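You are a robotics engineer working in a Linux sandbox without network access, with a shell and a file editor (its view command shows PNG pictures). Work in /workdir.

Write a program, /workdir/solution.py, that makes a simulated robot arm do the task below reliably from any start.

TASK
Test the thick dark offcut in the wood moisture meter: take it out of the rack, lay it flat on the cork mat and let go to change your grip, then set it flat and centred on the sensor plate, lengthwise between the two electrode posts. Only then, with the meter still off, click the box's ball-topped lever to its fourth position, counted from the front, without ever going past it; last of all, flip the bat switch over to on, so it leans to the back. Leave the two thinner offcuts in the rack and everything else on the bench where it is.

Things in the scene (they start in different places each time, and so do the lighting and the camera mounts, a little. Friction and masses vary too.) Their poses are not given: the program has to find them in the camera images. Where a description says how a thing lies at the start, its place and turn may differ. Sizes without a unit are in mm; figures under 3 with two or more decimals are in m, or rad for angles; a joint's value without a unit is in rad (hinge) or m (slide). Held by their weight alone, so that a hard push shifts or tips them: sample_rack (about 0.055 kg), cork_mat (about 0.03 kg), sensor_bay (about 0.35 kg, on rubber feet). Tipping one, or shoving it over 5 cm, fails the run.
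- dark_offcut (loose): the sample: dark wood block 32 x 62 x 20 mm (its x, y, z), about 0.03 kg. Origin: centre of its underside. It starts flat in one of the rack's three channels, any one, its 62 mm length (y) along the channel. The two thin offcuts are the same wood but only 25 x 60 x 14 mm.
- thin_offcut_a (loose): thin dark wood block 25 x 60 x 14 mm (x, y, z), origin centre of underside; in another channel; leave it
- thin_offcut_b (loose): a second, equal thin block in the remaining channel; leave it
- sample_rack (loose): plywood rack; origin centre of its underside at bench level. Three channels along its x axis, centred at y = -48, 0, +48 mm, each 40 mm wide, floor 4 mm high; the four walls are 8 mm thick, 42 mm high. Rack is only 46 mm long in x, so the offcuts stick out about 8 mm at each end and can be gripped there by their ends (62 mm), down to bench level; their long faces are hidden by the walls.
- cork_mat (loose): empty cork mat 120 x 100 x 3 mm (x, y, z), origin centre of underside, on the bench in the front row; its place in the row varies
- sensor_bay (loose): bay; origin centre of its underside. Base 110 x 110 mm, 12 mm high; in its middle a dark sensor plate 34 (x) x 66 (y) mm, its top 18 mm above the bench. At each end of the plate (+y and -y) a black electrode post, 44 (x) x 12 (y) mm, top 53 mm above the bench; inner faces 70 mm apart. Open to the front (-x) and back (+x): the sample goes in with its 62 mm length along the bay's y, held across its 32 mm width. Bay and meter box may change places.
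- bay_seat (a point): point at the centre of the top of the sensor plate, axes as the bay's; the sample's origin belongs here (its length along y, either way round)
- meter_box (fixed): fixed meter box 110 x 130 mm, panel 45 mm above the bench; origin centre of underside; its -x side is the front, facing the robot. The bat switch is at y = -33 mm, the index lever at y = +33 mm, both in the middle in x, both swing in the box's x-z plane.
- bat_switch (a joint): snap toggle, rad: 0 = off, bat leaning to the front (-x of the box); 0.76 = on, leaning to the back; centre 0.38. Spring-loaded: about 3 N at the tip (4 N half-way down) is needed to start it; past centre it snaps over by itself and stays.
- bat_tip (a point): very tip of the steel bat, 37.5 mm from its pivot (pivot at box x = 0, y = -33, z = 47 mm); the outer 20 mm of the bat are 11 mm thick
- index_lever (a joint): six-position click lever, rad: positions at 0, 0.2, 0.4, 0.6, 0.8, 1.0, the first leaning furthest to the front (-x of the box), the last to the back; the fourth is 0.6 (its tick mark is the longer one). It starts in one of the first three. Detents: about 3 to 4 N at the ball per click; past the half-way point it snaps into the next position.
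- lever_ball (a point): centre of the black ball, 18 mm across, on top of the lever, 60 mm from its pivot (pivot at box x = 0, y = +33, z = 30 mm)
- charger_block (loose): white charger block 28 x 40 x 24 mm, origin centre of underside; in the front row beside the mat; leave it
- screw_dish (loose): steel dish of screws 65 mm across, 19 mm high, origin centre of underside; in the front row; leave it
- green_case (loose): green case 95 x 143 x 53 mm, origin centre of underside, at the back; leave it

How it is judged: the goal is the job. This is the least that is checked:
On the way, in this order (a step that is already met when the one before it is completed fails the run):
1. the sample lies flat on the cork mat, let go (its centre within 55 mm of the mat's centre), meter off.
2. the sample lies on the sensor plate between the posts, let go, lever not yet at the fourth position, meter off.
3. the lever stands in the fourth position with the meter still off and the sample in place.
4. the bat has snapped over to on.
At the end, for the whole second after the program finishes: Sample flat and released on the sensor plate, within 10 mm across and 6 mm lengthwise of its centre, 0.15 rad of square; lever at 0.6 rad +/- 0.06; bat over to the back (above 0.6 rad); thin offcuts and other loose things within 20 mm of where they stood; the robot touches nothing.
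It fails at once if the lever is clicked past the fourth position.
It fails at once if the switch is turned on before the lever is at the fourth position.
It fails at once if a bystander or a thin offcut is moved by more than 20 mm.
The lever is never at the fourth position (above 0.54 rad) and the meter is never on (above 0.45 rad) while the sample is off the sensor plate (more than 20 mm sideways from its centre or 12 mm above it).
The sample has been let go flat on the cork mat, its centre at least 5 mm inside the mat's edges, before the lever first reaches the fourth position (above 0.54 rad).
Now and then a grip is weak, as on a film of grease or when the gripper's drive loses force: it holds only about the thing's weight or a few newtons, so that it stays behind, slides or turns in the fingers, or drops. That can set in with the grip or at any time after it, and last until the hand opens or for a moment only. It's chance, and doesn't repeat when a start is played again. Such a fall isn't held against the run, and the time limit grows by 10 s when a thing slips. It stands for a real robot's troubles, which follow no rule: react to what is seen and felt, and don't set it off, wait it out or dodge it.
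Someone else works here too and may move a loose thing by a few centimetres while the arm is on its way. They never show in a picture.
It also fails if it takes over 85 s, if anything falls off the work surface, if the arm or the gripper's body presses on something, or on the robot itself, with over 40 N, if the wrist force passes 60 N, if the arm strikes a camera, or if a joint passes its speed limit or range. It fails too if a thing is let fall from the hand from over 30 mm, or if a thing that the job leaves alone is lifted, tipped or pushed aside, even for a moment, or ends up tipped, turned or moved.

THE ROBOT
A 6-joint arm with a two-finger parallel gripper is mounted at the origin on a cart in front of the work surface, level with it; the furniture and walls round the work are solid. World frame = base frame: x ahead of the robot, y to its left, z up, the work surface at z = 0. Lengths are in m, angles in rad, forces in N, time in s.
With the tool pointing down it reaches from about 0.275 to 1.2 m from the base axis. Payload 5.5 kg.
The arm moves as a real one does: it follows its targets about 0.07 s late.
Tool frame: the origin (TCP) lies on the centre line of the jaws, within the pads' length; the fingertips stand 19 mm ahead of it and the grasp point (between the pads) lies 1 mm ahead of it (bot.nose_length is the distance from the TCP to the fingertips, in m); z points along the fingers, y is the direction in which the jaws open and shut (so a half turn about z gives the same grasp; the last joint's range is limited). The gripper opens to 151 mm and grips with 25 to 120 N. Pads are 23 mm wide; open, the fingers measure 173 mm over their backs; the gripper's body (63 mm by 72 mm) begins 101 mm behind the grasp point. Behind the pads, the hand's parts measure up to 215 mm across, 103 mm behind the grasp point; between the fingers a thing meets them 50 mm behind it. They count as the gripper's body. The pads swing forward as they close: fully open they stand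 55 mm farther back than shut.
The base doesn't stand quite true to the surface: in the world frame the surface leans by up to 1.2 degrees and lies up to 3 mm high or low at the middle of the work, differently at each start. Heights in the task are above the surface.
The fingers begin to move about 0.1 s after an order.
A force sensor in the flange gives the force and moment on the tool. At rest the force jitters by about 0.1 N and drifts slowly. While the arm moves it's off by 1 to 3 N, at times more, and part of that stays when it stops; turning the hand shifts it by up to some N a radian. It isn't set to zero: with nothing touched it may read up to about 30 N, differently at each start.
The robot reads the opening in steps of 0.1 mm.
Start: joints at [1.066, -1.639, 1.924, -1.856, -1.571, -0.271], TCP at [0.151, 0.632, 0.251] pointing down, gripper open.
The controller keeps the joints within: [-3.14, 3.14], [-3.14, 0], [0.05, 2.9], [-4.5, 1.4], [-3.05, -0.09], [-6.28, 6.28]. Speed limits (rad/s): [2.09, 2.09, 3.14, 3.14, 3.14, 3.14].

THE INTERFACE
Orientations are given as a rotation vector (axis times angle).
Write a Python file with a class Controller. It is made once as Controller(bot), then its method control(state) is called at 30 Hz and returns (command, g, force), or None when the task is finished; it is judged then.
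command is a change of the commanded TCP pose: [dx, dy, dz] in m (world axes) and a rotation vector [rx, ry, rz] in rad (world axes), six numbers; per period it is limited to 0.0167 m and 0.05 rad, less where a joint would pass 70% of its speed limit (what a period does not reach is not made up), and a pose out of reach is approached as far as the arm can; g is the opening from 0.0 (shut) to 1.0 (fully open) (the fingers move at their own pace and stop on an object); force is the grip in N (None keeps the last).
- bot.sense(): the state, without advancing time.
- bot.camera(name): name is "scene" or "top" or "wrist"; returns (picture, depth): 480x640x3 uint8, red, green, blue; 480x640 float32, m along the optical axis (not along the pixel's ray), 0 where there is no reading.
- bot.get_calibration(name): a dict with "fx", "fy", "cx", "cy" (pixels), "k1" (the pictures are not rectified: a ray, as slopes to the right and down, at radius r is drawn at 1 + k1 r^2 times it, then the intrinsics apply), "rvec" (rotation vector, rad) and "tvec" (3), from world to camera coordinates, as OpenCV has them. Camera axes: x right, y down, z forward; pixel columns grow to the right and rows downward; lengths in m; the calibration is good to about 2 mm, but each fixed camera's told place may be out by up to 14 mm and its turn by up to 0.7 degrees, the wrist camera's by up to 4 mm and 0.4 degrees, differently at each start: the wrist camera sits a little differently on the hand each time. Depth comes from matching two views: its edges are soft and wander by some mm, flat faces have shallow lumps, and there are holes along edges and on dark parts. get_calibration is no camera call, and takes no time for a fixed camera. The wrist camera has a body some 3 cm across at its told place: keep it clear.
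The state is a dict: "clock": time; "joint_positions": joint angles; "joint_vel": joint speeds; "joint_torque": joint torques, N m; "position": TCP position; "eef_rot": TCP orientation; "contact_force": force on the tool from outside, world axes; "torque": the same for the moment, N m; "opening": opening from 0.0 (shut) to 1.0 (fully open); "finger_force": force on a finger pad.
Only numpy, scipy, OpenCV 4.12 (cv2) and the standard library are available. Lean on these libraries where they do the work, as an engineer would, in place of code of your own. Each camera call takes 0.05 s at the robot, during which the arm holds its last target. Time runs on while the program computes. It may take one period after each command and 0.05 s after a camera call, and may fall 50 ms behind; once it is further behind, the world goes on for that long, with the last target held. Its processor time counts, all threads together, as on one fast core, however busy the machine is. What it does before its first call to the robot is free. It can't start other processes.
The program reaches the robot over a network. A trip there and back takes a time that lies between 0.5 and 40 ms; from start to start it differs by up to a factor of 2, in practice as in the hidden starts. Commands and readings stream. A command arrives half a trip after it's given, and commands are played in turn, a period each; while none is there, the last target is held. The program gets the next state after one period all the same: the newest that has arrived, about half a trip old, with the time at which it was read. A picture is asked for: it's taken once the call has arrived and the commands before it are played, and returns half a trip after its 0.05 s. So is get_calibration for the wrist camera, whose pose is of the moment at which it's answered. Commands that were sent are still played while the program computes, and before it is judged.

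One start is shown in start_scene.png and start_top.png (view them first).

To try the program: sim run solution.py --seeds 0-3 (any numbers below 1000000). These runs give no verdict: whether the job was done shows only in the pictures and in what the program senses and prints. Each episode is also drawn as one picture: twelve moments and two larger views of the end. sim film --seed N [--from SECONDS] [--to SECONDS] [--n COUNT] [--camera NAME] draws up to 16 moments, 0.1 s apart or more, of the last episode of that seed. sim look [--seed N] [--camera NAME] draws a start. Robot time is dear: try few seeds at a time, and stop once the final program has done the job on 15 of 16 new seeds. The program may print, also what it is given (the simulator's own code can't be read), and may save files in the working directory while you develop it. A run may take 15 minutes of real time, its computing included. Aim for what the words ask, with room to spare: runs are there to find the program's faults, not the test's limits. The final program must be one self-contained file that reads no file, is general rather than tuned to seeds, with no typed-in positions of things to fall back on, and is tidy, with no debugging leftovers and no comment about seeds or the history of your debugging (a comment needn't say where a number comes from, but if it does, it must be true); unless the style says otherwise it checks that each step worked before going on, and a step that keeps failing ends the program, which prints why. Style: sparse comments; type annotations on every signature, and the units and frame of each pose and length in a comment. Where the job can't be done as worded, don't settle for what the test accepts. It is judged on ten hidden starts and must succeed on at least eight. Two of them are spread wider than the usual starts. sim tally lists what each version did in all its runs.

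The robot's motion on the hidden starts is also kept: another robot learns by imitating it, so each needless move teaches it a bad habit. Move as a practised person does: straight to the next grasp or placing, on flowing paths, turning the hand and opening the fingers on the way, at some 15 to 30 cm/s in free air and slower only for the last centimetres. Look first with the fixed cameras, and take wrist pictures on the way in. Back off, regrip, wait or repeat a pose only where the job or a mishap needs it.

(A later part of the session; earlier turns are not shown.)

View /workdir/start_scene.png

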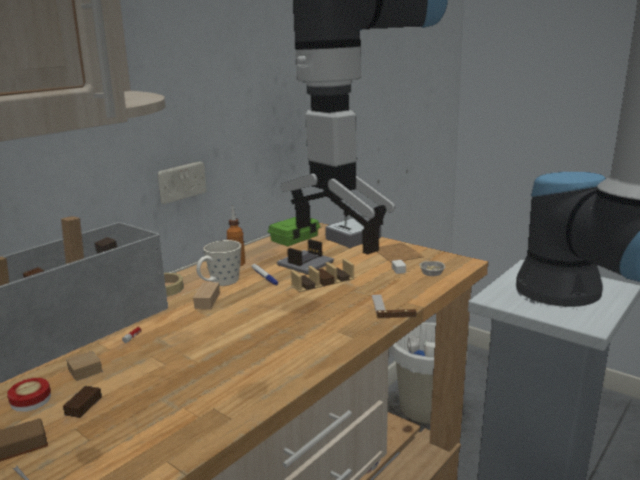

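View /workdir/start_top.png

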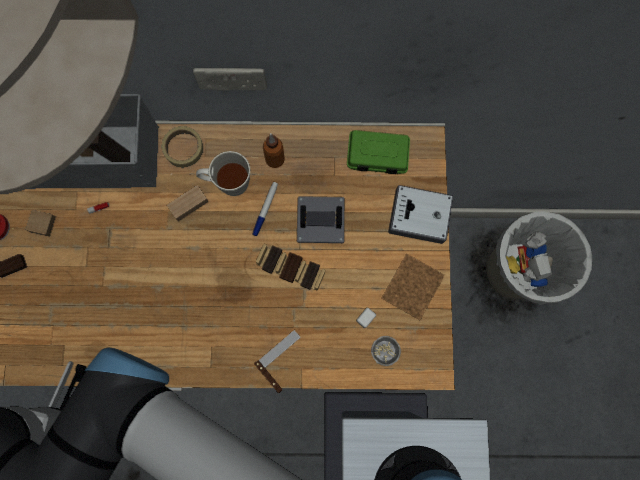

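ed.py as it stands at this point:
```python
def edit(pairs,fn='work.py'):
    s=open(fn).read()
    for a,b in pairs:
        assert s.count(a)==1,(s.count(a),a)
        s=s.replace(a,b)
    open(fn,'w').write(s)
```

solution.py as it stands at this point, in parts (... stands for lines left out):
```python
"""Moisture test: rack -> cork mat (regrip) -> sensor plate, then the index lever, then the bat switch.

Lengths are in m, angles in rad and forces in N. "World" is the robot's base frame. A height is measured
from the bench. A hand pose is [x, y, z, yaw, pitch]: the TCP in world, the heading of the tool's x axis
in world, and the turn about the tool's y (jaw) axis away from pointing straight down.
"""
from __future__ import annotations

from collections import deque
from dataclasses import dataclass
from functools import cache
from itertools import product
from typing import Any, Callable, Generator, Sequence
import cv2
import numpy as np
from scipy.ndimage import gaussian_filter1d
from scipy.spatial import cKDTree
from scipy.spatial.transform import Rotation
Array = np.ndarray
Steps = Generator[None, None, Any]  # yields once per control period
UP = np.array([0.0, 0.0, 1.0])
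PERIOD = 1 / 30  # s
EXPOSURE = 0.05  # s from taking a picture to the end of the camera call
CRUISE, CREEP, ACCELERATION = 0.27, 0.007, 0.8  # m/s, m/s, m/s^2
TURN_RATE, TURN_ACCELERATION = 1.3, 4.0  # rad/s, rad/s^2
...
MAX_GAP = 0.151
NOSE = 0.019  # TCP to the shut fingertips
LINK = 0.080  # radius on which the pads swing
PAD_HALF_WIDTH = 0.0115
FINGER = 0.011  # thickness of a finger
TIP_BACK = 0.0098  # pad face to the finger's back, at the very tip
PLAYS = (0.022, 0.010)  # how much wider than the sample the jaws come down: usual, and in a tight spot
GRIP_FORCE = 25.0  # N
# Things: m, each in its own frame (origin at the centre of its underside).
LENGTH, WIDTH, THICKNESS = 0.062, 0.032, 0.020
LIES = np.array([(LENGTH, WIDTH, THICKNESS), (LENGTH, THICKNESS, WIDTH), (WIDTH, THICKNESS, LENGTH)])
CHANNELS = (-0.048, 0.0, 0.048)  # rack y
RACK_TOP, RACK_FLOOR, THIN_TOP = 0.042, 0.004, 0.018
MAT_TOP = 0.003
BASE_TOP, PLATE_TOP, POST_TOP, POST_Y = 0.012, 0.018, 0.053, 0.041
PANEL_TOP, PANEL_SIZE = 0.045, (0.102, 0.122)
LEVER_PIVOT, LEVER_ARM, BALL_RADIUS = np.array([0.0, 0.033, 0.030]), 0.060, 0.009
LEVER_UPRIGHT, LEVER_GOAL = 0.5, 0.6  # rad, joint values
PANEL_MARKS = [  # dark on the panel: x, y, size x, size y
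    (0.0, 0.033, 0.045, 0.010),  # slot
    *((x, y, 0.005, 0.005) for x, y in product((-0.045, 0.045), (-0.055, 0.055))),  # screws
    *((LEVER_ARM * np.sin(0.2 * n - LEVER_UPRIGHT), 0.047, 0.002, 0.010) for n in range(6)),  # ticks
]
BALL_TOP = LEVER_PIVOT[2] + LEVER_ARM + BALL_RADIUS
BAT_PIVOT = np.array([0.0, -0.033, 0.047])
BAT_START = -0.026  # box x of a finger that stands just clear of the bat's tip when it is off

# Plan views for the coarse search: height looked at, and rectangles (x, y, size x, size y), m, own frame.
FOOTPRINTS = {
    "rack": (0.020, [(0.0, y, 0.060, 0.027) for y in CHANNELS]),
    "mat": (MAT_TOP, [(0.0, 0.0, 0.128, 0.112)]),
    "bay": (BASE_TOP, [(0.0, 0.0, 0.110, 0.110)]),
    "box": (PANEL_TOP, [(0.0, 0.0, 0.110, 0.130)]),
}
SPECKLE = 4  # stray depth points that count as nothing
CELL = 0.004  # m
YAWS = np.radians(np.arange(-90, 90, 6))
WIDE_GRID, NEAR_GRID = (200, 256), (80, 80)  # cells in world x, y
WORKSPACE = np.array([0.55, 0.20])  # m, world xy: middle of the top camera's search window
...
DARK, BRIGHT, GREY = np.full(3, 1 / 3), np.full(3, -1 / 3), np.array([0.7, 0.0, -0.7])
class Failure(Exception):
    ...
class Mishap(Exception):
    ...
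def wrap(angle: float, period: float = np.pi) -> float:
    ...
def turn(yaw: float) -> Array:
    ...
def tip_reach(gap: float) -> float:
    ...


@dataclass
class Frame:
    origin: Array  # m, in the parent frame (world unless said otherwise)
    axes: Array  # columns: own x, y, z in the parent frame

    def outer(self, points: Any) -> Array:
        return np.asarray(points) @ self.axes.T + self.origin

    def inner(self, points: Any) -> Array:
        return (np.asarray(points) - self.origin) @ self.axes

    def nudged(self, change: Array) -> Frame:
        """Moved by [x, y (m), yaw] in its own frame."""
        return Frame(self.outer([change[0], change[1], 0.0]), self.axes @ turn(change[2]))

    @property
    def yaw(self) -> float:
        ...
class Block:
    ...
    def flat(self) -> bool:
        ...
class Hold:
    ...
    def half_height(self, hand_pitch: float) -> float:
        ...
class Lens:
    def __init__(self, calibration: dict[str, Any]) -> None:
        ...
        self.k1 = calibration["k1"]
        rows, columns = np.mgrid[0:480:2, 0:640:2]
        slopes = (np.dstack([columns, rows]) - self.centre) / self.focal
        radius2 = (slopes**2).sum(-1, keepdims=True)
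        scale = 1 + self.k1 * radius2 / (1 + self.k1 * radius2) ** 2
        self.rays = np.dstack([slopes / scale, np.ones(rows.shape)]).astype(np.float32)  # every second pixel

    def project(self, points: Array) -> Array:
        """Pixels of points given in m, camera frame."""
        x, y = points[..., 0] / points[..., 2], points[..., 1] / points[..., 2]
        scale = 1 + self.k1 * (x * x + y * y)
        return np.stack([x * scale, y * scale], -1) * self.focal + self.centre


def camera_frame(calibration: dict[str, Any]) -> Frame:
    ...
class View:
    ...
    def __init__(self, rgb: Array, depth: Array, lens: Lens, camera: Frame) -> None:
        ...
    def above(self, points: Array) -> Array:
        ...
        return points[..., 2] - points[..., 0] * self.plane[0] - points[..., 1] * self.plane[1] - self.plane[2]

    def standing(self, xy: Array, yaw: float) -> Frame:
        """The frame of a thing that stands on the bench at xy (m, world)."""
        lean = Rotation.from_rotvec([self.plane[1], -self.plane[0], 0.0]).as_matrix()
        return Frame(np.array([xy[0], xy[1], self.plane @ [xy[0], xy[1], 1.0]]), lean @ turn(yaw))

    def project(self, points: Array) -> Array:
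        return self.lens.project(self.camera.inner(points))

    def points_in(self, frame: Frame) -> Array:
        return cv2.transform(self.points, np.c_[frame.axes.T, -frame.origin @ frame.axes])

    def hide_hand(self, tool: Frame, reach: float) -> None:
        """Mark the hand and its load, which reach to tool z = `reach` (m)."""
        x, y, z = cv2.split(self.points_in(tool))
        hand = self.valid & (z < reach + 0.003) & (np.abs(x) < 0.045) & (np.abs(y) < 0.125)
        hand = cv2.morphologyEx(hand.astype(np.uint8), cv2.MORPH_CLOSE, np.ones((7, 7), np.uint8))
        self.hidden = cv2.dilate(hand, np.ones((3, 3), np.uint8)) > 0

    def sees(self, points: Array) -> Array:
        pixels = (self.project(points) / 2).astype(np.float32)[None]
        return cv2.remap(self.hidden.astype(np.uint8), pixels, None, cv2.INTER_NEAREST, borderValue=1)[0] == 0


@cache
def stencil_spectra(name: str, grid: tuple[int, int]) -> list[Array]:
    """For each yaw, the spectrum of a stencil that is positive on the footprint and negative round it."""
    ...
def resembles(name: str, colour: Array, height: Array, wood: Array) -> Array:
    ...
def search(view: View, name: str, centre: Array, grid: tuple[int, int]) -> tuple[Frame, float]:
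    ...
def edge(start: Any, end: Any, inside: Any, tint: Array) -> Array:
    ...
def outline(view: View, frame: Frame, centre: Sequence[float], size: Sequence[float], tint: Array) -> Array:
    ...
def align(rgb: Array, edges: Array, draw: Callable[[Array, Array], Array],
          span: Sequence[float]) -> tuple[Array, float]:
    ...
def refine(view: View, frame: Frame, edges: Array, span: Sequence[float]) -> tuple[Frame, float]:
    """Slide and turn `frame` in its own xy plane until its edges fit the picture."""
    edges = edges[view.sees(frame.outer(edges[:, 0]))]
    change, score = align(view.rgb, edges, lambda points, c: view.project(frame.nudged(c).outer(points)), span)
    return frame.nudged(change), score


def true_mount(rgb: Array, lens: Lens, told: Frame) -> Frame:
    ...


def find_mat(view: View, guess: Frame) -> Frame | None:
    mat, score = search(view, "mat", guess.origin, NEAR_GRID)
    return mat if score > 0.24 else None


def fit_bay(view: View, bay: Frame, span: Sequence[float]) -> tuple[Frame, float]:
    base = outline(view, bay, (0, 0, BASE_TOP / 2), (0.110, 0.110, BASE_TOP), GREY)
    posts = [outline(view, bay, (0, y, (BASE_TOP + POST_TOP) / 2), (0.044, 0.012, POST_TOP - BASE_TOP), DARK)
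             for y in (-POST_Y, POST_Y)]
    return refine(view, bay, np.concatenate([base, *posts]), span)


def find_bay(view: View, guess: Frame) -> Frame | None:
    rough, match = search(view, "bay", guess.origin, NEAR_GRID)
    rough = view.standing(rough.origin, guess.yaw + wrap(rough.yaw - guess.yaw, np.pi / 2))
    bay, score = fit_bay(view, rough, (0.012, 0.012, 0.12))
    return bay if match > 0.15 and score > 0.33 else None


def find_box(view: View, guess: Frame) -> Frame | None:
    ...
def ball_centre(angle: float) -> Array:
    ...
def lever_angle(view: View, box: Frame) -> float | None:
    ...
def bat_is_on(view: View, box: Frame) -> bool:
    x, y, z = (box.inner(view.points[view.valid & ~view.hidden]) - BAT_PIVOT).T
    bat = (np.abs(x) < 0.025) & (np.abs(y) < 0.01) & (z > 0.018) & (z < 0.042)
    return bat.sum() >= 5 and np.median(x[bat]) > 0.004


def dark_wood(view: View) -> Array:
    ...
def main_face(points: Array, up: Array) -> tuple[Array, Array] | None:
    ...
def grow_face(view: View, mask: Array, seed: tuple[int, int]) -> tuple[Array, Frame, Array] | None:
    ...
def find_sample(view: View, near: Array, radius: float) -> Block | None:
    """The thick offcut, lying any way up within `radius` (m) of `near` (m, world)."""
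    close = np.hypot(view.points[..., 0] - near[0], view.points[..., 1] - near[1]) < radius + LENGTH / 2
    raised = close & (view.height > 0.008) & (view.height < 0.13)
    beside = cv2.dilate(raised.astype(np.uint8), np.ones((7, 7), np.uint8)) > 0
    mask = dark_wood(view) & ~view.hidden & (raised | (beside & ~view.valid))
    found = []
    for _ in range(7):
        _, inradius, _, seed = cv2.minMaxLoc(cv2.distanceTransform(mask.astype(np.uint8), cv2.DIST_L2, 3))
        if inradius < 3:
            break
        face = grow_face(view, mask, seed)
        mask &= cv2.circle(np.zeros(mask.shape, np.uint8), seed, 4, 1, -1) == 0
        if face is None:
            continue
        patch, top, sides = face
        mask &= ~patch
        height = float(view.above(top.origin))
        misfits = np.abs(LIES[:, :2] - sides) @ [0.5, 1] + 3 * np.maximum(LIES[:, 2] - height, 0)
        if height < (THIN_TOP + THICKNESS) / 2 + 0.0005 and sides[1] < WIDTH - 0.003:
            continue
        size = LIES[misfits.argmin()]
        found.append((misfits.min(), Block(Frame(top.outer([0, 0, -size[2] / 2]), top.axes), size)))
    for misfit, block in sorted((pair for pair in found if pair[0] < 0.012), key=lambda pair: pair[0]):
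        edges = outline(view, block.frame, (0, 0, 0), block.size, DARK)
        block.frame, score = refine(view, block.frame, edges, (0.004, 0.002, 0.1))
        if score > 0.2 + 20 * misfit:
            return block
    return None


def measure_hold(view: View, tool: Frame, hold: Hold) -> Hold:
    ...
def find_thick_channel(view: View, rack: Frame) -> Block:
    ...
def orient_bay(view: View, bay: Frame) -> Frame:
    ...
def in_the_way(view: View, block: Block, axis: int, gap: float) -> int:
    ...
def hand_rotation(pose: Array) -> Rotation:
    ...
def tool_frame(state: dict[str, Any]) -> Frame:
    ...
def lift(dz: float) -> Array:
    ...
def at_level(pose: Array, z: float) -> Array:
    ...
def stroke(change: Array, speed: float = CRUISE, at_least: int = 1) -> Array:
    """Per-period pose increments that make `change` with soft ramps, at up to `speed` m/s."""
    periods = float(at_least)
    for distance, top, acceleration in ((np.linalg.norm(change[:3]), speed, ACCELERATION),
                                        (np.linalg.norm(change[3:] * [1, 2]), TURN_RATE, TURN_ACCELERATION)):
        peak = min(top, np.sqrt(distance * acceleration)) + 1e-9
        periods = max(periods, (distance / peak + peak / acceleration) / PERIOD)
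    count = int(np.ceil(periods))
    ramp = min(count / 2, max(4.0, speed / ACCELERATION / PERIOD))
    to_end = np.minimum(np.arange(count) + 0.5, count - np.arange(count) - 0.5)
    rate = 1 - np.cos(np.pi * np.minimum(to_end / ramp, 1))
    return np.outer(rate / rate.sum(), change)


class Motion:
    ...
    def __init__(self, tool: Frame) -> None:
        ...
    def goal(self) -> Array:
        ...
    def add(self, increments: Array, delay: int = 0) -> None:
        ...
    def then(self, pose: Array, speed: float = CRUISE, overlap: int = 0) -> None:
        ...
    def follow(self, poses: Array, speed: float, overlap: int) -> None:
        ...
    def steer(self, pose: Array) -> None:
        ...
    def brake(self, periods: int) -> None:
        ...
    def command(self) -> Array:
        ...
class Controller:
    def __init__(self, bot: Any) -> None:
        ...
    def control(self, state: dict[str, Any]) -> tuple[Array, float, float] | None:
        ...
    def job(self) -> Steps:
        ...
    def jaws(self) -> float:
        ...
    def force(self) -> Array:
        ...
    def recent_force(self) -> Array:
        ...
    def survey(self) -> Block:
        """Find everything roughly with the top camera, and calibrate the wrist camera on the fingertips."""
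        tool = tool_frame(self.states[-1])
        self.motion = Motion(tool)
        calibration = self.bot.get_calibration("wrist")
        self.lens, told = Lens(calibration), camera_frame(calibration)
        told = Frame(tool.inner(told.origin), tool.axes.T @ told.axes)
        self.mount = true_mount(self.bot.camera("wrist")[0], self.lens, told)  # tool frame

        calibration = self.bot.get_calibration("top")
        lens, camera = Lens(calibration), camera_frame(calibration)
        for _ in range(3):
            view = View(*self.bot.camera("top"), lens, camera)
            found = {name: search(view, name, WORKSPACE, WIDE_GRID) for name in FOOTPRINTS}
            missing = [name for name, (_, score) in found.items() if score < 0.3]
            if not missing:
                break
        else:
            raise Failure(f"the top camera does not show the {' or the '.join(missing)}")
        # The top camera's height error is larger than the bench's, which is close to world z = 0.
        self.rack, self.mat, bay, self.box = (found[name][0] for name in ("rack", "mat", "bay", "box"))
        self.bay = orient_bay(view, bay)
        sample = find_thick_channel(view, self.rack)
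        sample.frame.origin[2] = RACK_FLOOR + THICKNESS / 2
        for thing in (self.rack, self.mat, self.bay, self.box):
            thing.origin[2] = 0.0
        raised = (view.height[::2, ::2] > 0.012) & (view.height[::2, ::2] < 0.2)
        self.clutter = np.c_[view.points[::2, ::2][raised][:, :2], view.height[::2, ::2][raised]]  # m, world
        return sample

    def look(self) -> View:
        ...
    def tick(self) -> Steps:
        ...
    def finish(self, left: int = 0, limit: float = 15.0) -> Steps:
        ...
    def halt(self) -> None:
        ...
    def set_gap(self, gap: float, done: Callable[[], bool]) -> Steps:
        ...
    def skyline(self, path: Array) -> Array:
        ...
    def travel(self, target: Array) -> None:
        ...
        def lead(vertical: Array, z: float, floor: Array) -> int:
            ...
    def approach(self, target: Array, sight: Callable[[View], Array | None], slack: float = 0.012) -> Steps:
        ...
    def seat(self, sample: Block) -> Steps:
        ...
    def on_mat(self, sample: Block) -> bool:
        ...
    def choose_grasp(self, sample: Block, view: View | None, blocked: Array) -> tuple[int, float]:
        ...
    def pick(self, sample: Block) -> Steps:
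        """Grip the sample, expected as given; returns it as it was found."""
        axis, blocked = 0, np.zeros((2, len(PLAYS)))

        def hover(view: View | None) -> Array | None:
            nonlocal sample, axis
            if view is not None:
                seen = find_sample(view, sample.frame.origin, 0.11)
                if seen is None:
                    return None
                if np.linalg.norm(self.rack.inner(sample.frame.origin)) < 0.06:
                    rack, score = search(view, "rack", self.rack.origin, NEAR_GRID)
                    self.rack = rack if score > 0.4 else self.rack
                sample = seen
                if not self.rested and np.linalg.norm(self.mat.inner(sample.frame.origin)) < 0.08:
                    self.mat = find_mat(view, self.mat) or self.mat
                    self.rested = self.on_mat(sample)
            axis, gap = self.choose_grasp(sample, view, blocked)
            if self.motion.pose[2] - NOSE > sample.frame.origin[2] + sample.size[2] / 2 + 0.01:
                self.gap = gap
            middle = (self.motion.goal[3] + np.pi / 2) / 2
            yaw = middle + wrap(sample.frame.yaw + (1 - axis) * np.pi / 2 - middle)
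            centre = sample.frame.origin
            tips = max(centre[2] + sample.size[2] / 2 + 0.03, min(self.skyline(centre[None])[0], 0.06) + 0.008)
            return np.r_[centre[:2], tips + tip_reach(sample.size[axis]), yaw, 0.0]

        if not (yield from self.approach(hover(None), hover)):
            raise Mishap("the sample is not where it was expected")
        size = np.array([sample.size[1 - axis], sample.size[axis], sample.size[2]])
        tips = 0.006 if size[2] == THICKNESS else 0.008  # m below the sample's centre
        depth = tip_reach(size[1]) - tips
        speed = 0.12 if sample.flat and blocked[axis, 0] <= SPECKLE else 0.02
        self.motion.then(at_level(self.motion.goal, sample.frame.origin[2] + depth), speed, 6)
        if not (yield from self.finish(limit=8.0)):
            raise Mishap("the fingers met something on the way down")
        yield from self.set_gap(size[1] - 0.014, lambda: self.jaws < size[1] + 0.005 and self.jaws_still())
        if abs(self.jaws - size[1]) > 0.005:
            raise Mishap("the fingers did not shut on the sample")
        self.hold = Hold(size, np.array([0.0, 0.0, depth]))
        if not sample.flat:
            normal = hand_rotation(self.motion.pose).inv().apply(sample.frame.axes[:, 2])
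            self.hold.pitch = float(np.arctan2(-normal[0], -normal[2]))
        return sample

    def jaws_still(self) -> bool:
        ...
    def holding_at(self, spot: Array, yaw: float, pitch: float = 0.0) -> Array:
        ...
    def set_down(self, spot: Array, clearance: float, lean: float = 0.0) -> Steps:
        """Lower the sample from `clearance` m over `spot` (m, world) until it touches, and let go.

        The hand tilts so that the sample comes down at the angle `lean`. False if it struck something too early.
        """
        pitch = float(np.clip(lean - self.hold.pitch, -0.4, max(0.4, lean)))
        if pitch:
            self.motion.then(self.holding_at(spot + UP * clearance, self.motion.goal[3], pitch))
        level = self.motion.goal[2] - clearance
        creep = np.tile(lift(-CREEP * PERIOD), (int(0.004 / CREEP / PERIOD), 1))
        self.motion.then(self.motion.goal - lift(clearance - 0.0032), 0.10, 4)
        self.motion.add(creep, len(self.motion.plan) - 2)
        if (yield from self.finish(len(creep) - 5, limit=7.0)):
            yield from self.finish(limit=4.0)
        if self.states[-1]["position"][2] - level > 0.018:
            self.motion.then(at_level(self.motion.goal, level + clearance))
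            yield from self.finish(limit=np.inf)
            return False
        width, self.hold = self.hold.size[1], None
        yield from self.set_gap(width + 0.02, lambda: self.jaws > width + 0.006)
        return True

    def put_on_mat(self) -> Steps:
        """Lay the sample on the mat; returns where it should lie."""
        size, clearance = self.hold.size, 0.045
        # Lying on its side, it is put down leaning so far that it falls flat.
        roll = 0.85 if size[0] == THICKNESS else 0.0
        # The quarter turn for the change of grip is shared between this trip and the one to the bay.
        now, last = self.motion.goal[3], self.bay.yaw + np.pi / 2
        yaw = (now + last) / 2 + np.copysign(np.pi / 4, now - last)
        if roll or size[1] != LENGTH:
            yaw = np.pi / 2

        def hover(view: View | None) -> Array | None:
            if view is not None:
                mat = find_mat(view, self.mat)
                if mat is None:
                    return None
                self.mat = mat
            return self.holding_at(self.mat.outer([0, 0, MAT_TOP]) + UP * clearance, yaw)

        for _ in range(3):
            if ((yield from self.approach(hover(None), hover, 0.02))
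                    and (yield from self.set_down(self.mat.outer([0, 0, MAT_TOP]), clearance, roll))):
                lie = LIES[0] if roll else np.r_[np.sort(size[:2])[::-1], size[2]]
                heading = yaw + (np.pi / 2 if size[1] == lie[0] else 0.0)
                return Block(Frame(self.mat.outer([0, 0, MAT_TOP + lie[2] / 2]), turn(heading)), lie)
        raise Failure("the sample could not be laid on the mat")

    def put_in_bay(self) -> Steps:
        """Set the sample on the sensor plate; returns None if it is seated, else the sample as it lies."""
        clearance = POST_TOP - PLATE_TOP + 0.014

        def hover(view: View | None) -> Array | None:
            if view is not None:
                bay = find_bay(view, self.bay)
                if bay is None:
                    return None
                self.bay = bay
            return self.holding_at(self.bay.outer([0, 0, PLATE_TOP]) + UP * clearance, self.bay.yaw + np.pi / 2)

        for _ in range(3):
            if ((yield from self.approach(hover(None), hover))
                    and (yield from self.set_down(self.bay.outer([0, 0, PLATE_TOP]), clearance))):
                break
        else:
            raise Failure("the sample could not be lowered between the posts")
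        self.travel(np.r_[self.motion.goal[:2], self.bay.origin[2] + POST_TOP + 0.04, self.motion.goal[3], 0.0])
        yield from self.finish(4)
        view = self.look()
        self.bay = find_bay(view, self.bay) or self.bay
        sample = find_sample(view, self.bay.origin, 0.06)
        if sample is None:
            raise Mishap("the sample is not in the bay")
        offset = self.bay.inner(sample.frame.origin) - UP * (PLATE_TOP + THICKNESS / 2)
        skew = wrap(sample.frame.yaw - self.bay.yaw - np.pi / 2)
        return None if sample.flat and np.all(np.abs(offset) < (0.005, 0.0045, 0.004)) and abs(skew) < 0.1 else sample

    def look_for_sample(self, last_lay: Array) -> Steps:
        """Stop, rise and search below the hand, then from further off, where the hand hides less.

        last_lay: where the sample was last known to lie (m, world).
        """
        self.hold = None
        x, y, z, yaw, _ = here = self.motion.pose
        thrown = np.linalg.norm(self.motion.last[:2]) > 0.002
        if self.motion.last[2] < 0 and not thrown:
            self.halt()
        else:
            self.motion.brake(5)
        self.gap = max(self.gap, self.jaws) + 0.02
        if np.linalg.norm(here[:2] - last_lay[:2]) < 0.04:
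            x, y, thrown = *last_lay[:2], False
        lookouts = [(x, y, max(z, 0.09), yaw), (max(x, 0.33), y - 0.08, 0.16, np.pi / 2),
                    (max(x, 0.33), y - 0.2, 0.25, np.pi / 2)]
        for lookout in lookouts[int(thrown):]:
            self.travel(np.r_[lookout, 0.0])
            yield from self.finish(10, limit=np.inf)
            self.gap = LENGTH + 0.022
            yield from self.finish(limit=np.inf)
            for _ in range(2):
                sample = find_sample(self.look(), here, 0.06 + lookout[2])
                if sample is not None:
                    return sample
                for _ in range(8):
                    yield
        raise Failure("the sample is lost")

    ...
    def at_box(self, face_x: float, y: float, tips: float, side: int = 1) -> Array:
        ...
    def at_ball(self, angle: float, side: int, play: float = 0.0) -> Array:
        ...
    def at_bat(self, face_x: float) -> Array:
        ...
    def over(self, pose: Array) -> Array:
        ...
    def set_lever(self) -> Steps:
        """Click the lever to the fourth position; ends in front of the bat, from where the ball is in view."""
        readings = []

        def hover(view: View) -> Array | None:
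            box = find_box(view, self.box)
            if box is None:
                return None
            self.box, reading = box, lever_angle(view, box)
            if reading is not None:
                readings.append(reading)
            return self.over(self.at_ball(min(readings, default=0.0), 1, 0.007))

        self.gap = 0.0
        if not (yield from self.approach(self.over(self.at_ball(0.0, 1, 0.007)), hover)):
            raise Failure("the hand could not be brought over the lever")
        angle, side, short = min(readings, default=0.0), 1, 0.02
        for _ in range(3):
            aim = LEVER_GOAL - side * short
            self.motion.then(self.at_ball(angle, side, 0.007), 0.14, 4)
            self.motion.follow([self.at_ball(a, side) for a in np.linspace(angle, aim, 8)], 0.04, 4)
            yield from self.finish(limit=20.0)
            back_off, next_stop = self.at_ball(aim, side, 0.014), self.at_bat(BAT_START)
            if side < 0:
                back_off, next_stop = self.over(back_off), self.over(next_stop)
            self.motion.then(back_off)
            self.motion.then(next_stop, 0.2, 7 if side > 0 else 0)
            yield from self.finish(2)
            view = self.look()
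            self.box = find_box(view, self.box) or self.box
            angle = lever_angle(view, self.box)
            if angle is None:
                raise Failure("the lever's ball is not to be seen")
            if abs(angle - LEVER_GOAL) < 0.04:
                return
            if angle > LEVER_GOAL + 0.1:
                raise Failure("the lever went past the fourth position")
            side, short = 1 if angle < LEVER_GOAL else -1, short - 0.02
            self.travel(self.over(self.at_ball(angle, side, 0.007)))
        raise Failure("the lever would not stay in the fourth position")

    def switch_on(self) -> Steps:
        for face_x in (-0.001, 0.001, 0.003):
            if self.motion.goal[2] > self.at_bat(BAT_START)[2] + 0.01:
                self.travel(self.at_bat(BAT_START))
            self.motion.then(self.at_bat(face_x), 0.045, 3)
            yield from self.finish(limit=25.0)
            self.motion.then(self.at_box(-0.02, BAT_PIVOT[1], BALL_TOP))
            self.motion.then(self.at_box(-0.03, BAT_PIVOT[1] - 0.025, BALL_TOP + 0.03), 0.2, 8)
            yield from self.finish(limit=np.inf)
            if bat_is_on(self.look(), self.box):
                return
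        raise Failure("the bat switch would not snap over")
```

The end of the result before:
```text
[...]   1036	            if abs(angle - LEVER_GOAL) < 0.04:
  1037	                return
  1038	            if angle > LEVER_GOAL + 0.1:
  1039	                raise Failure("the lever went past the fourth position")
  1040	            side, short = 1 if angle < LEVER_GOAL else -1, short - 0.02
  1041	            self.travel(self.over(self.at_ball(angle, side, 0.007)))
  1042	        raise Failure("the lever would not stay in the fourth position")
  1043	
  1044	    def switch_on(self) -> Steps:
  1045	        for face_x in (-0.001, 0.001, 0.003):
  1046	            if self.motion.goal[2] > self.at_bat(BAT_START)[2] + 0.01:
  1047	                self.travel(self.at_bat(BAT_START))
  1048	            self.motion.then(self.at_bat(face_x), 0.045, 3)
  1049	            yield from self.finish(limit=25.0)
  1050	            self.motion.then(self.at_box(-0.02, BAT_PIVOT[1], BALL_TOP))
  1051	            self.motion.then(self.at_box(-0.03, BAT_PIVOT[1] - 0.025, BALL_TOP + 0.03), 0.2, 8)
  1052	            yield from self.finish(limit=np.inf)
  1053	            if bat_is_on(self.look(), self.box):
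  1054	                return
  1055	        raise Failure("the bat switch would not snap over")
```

```bash
cd /workdir; python3 - <<'E'
from ed import edit
edit([
('''def fit_bay(view: View, bay: Frame, span: Sequence[float]) -> tuple[Frame, float]:
    base = outline(view, bay, (0, 0, BASE_TOP / 2), (0.110, 0.110, BASE_TOP), GREY)
    posts = [outline(view, bay, (0, y, (BASE_TOP + POST_TOP) / 2), (0.044, 0.012, POST_TOP - BASE_TOP), DARK)
             for y in (-POST_Y, POST_Y)]
    return refine(view, bay, np.concatenate([base, *posts]), span)


''',''),
('''    bay, score = fit_bay(view, rough, (0.012, 0.012, 0.12))
''','''    base = outline(view, rough, (0, 0, BASE_TOP / 2), (*BASE_SIZE, BASE_TOP), GREY)
    posts = [outline(view, rough, (0, y, (BASE_TOP + POST_TOP) / 2), (*POST_SIZE, POST_TOP - BASE_TOP), DARK)
             for y in (-POST_Y, POST_Y)]
    bay, score = refine(view, rough, np.concatenate([base, *posts]), (0.012, 0.012, 0.12))
'''),
("PANEL_TOP, PANEL_SIZE =","BASE_SIZE, POST_SIZE = (0.110, 0.110), (0.044, 0.012)\nPANEL_TOP, PANEL_SIZE ="),
("[(0.0, 0.0, 0.110, 0.110)]","[(0.0, 0.0, *BASE_SIZE)]"),
("LIES = np","# The ways the sample can lie: longer side, shorter side, height.\nLIES = np"),
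('''in world, and the turn about the tool's y (jaw) axis away from pointing straight down.
''','''in world, and the turn about the tool's y (jaw) axis away from pointing straight down. A Frame is a
thing's pose in world unless a comment says otherwise.
'''),
("    def outer(self, points: Any) -> Array:\n",'    def outer(self, points: Any) -> Array:\n        """Points (m) from this frame to the parent\'s."""\n'),
("    def inner(self, points: Any) -> Array:\n",'    def inner(self, points: Any) -> Array:\n        """Points (m) from the parent frame to this one."""\n'),
("    def project(self, points: Array) -> Array:\n        return self.lens",'    def project(self, points: Array) -> Array:\n        """Pixels of points given in m, world."""\n        return self.lens'),
("    def points_in(self, frame: Frame) -> Array:\n",'    def points_in(self, frame: Frame) -> Array:\n        """The point cloud in m, in `frame`."""\n'),
("    def sees(self, points: Array) -> Array:\n",'    def sees(self, points: Array) -> Array:\n        """Which points (m, world) are in the picture and not behind the hand."""\n'),
("until its edges fit the picture.","until its edges fit, by up to span = (m, m, rad)."),
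("    return bat.sum() >= 5 and np.median(x[bat]) > 0.004","    return bool(bat.sum() >= 5 and np.median(x[bat]) > 0.004)"),
("(box.inner(view.points[view.valid & ~view.hidden]) - BAT_PIVOT).T","(box.inner(view.points[view.valid & ~view.hidden]) - BAT_PIVOT).T  # m, box axes"),
("WIDTH - 0.003:\n            continue\n","WIDTH - 0.003:\n            continue  # a thin offcut\n"),
("increments that make `change` with soft ramps, at up to `speed` m/s.","increments that change the hand pose by `change`, softly ramped, at up to `speed` m/s."),
('''        # The top camera's height error is larger than the bench's, which is close to world z = 0.
''',''),
('''        sample.frame.origin[2] = RACK''','''        # World z = 0 is a better guess of the bench's level than the top camera's.
        sample.frame.origin[2] = RACK'''),
("view.height[::2, ::2][raised]]  # m, world","view.height[::2, ::2][raised]]  # m: world xy, height"),
("            tips = max(centre[2] + sample","            # m, world z\n            tips = max(centre[2] + sample"),
("depth = tip_reach(size[1]) - tips","depth = tip_reach(size[1]) - tips  # m, tool z of the sample's centre"),
("level = self.motion.goal[2] - clearance","level = self.motion.goal[2] - clearance  # m, world z of the TCP at touch-down"),
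("self.hold.size, 0.045\n","self.hold.size, 0.045  # m\n"),
("PLATE_TOP + 0.014\n","PLATE_TOP + 0.014  # m over the plate\n"),
("(PLATE_TOP + THICKNESS / 2)\n","(PLATE_TOP + THICKNESS / 2)  # m, bay frame\n"),
("(0.005, 0.0045, 0.004)","(0.005, 0.0045, 0.003)"),
("0.25, np.pi / 2)]\n","0.25, np.pi / 2)]  # hand poses without the pitch\n"),
("        readings = []\n","        readings: list[float] = []  # rad; the lowest is the safe one to start from\n"),
("default=0.0), 1, 0.02\n","default=0.0), 1, 0.02  # short: rad left to the detent\n"),
("(-0.001, 0.001, 0.003):\n","(-0.001, 0.001, 0.003):  # m, box frame; each try pushes further\n"),
],'solution.py')
E
awk 'length>120' solution.py; python3 -c "import solution"; rm -rf __pycache__; sed -n 690,815p solution.py; sim run solution.py --seeds 100-107
```

```text
        if self.hold:
            self.hold = measure_hold(view, tool, self.hold)
            reach = max(reach, self.hold.centre[2] + self.hold.half_height(0.0))
        view.hide_hand(tool, reach)
        return view

    # Moving

    def tick(self) -> Steps:
        yield
        if self.hold and self.jaws < self.hold.size[1] - 0.004:
            raise Mishap("the sample slipped out of the fingers")

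    def finish(self, left: int = 0, limit: float = 15.0) -> Steps:
        """Play the plan until `left` periods remain. False if a force of over `limit` N stopped it."""
        baseline = self.recent_force()
        while len(self.motion.plan) > left:
            yield from self.tick()
            if np.linalg.norm(self.force - baseline) > limit:
                self.halt()
                return False
            baseline += 0.03 * (self.force - baseline)
        return True

    def halt(self) -> None:
        """Drop the plan and take the target back to where the hand is."""
        self.motion.brake(0)
        self.motion.add(np.r_[self.states[-1]["position"] - self.motion.pose[:3], 0, 0][None])

    def set_gap(self, gap: float, done: Callable[[], bool]) -> Steps:
        self.gap = gap
        for _ in range(30):
            yield from self.tick()
            if done():
                return

    def skyline(self, path: Array) -> Array:
        """World z (m) of the highest thing near each xy of `path`."""
        thin = [*self.rack.outer([(0, y, RACK_TOP) for y in (-0.072, 0, 0.072)]),
                *self.bay.outer([(0, y, POST_TOP) for y in (-POST_Y, POST_Y)]),
                *self.box.outer([(x, y, BALL_TOP) for x, y in product((-0.02, 0.01), (-0.033, 0.033))])]
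        points = np.r_[self.clutter, thin]
        return np.array([points[near, 2].max(initial=0.0)
                         for near in cKDTree(points[:, :2]).query_ball_point(path[:, :2], 0.065)])

    def travel(self, target: Array) -> None:
        """Plan one arc to `target`: up, across and down overlap as far as the things on the bench allow."""
        start = self.motion.goal
        across = stroke((target - start) * [1, 1, 0, 1, 1])
        path = start + across.cumsum(0)
        below = max(NOSE, self.hold.centre[2] + self.hold.half_height(0.0)) if self.hold else NOSE
        needed = self.skyline(path) + below + 0.015
        under_way = [np.abs(path - end) @ [1, 1, 0, 0.04, 0.04] > 0.0015 for end in (start, target)]
        needed[~under_way[0]] = np.minimum(needed[~under_way[0]], start[2])
        needed[~under_way[1]] = np.minimum(needed[~under_way[1]], target[2])
        top = max(needed.max() + 0.004, start[2], target[2])

        def lead(vertical: Array, z: float, floor: Array) -> int:
            heights = np.r_[z + np.abs(vertical[:, 2]).cumsum(), np.full(len(floor), top)]
            return next(n for n in range(len(vertical) + 1) if np.all(heights[n:n + len(floor)] >= floor - 1e-6))

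        up = stroke(lift(top - start[2]))
        down = stroke(lift(target[2] - top), at_least=len(across) if top - start[2] < 0.005 else 1)
        begin = max(len(self.motion.plan) - 5, 0)
        leave = begin + lead(up, start[2], needed)
        self.motion.add(up, begin)
        self.motion.add(across, leave)
        self.motion.add(down, leave + len(across) + lead(down, target[2], needed[::-1]) - len(down))

    def approach(self, target: Array, sight: Callable[[View], Array | None], slack: float = 0.012) -> Steps:
        """Travel to hover at `target`, correcting it from wrist pictures on the way in.

        sight(view) gives the hover pose or None. Returns whether the last picture confirmed it
        to within `slack` m.
        """
        self.travel(target)
        remaining = np.abs(self.motion.plan[::-1, :4]).cumsum(0) @ [1, 1, 1, 0.1]
        distant = np.linalg.norm((target - self.motion.pose)[:2]) > 0.05
        lefts = [int((remaining < 0.06).sum())] if distant else []
        for left in lefts + [3] * 4:
            if not (yield from self.finish(left)):
                self.motion.then(self.motion.goal + lift(0.02))
                yield from self.finish(limit=np.inf)
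                return False
            target = sight(self.look())
            if target is None:
                if left == 3:
                    self.motion.then(self.motion.goal + lift(0.02))
                continue
            change = target - self.motion.goal
            if np.linalg.norm(change[:2]) > 0.05 or abs(change[3]) > 0.5:
                self.travel(target)
                continue
            self.motion.steer(target)
            if left == 3 and np.linalg.norm(change[:2]) < slack:
                return True
        return False

    # The sample

    def seat(self, sample: Block) -> Steps:
        for _ in range(8):
            try:
                sample = yield from self.pick(sample)
                if self.rested and sample.flat and self.hold.size[1] == WIDTH:
                    sample = yield from self.put_in_bay()
                    if sample is None:
                        return
                else:
                    sample = yield from self.put_on_mat()
            except Mishap as mishap:
                print(f"{self.states[-1]['clock']:.1f} s: {mishap}; looking for it.")
                sample = yield from self.look_for_sample(sample.frame.origin)
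        raise Failure("the sample could not be seated on the sensor plate")

    def on_mat(self, sample: Block) -> bool:
        x, y, z = self.mat.inner(sample.frame.origin)
        return sample.flat and np.hypot(x, y) < 0.035 and z < MAT_TOP + THICKNESS / 2 + 0.005

    def choose_grasp(self, sample: Block, view: View | None, blocked: Array) -> tuple[int, float]:
        """The block's axis along which the jaws shut, and their opening (m) on the way down.

        blocked[axis, play] keeps the worst obstruction seen so far, as no one picture shows it all.
        """
        axes = (1, 0) if sample.flat and (self.rested or self.on_mat(sample)) else (0, 1)
        if np.abs(sample.frame.axes[2, :2]).max() > 0.2:
seed 100: ran (17.52 s)
  peaks (forces smoothed over 0.04 s; joint_speed as a share of its limit): {'wrist_N': 14.55, 'joint_speed': 0.42}
  printed:
    Done: sample seated, lever at the fourth position, meter on.
seed 101: ran (18.19 s)
  peaks (forces smoothed over 0.04 s; joint_speed as a share of its limit): {'wrist_N': 14.95, 'joint_speed': 0.42}
  printed:
    Done: sample seated, lever at the fourth position, meter on.
seed 102: ran (18.35 s)
  peaks (forces smoothed over 0.04 s; joint_speed as a share of its limit): {'wrist_N': 15.39, 'joint_speed': 0.49}; upsets: ['cork_mat was moved 26 mm at 1.9 s']
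  printed:
    Done: sample seated, lever at the fourth position, meter on.
seed 103: ran (18.54 s)
  peaks (forces smoothed over 0.04 s; joint_speed as a share of its limit): {'wrist_N': 11.04, 'joint_speed': 0.42}; upsets: ['cork_mat was moved 18 mm at 4.3 s']
  printed:
    Done: sample seated, lever at the fourth position, meter on.
seed 104: ran (17.82 s)
  peaks (forces smoothed over 0.04 s; joint_speed as a share of its limit): {'wrist_N': 10.38, 'joint_speed': 0.42}
  printed:
    Done: sample seated, lever at the fourth position, meter on.
seed 105: ran (16.85 s)
  peaks (forces smoothed over 0.04 s; joint_speed as a share of its limit): {'wrist_N': 13.81, 'joint_speed': 0.42}; upsets: ['cork_mat was moved 29 mm at 2.0 s']
  printed:
    Done: sample seated, lever at the fourth position, meter on.
seed 106: ran (18.36 s)
  peaks (forces smoothed over 0.04 s; joint_speed as a share of its limit): {'wrist_N': 10.37, 'joint_speed': 0.42}
  printed:
    Done: sample seated, lever at the fourth position, meter on.
seed 107: ran (17.81 s)
  peaks (forces smoothed over 0.04 s; joint_speed as a share of its limit): {'wrist_N': 13.5, 'joint_speed': 0.42}
  printed:
    Done: sample seated, lever at the fourth position, meter on.
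seed 100 drawn, picture: /workdir/pics/film_68_100.png
seed 101 drawn, picture: /workdir/pics/film_68_101.png
seed 102 drawn, picture: /workdir/pics/film_68_102.png
seed 103 drawn, picture: /workdir/pics/film_68_103.png
seed 104 drawn, picture: /workdir/pics/film_68_104.png
seed 105 drawn, picture: /workdir/pics/film_68_105.png
seed 106 drawn, picture: /workdir/pics/film_68_106.png
seed 107 drawn, picture: /workdir/pics/film_68_107.png
8 run
```

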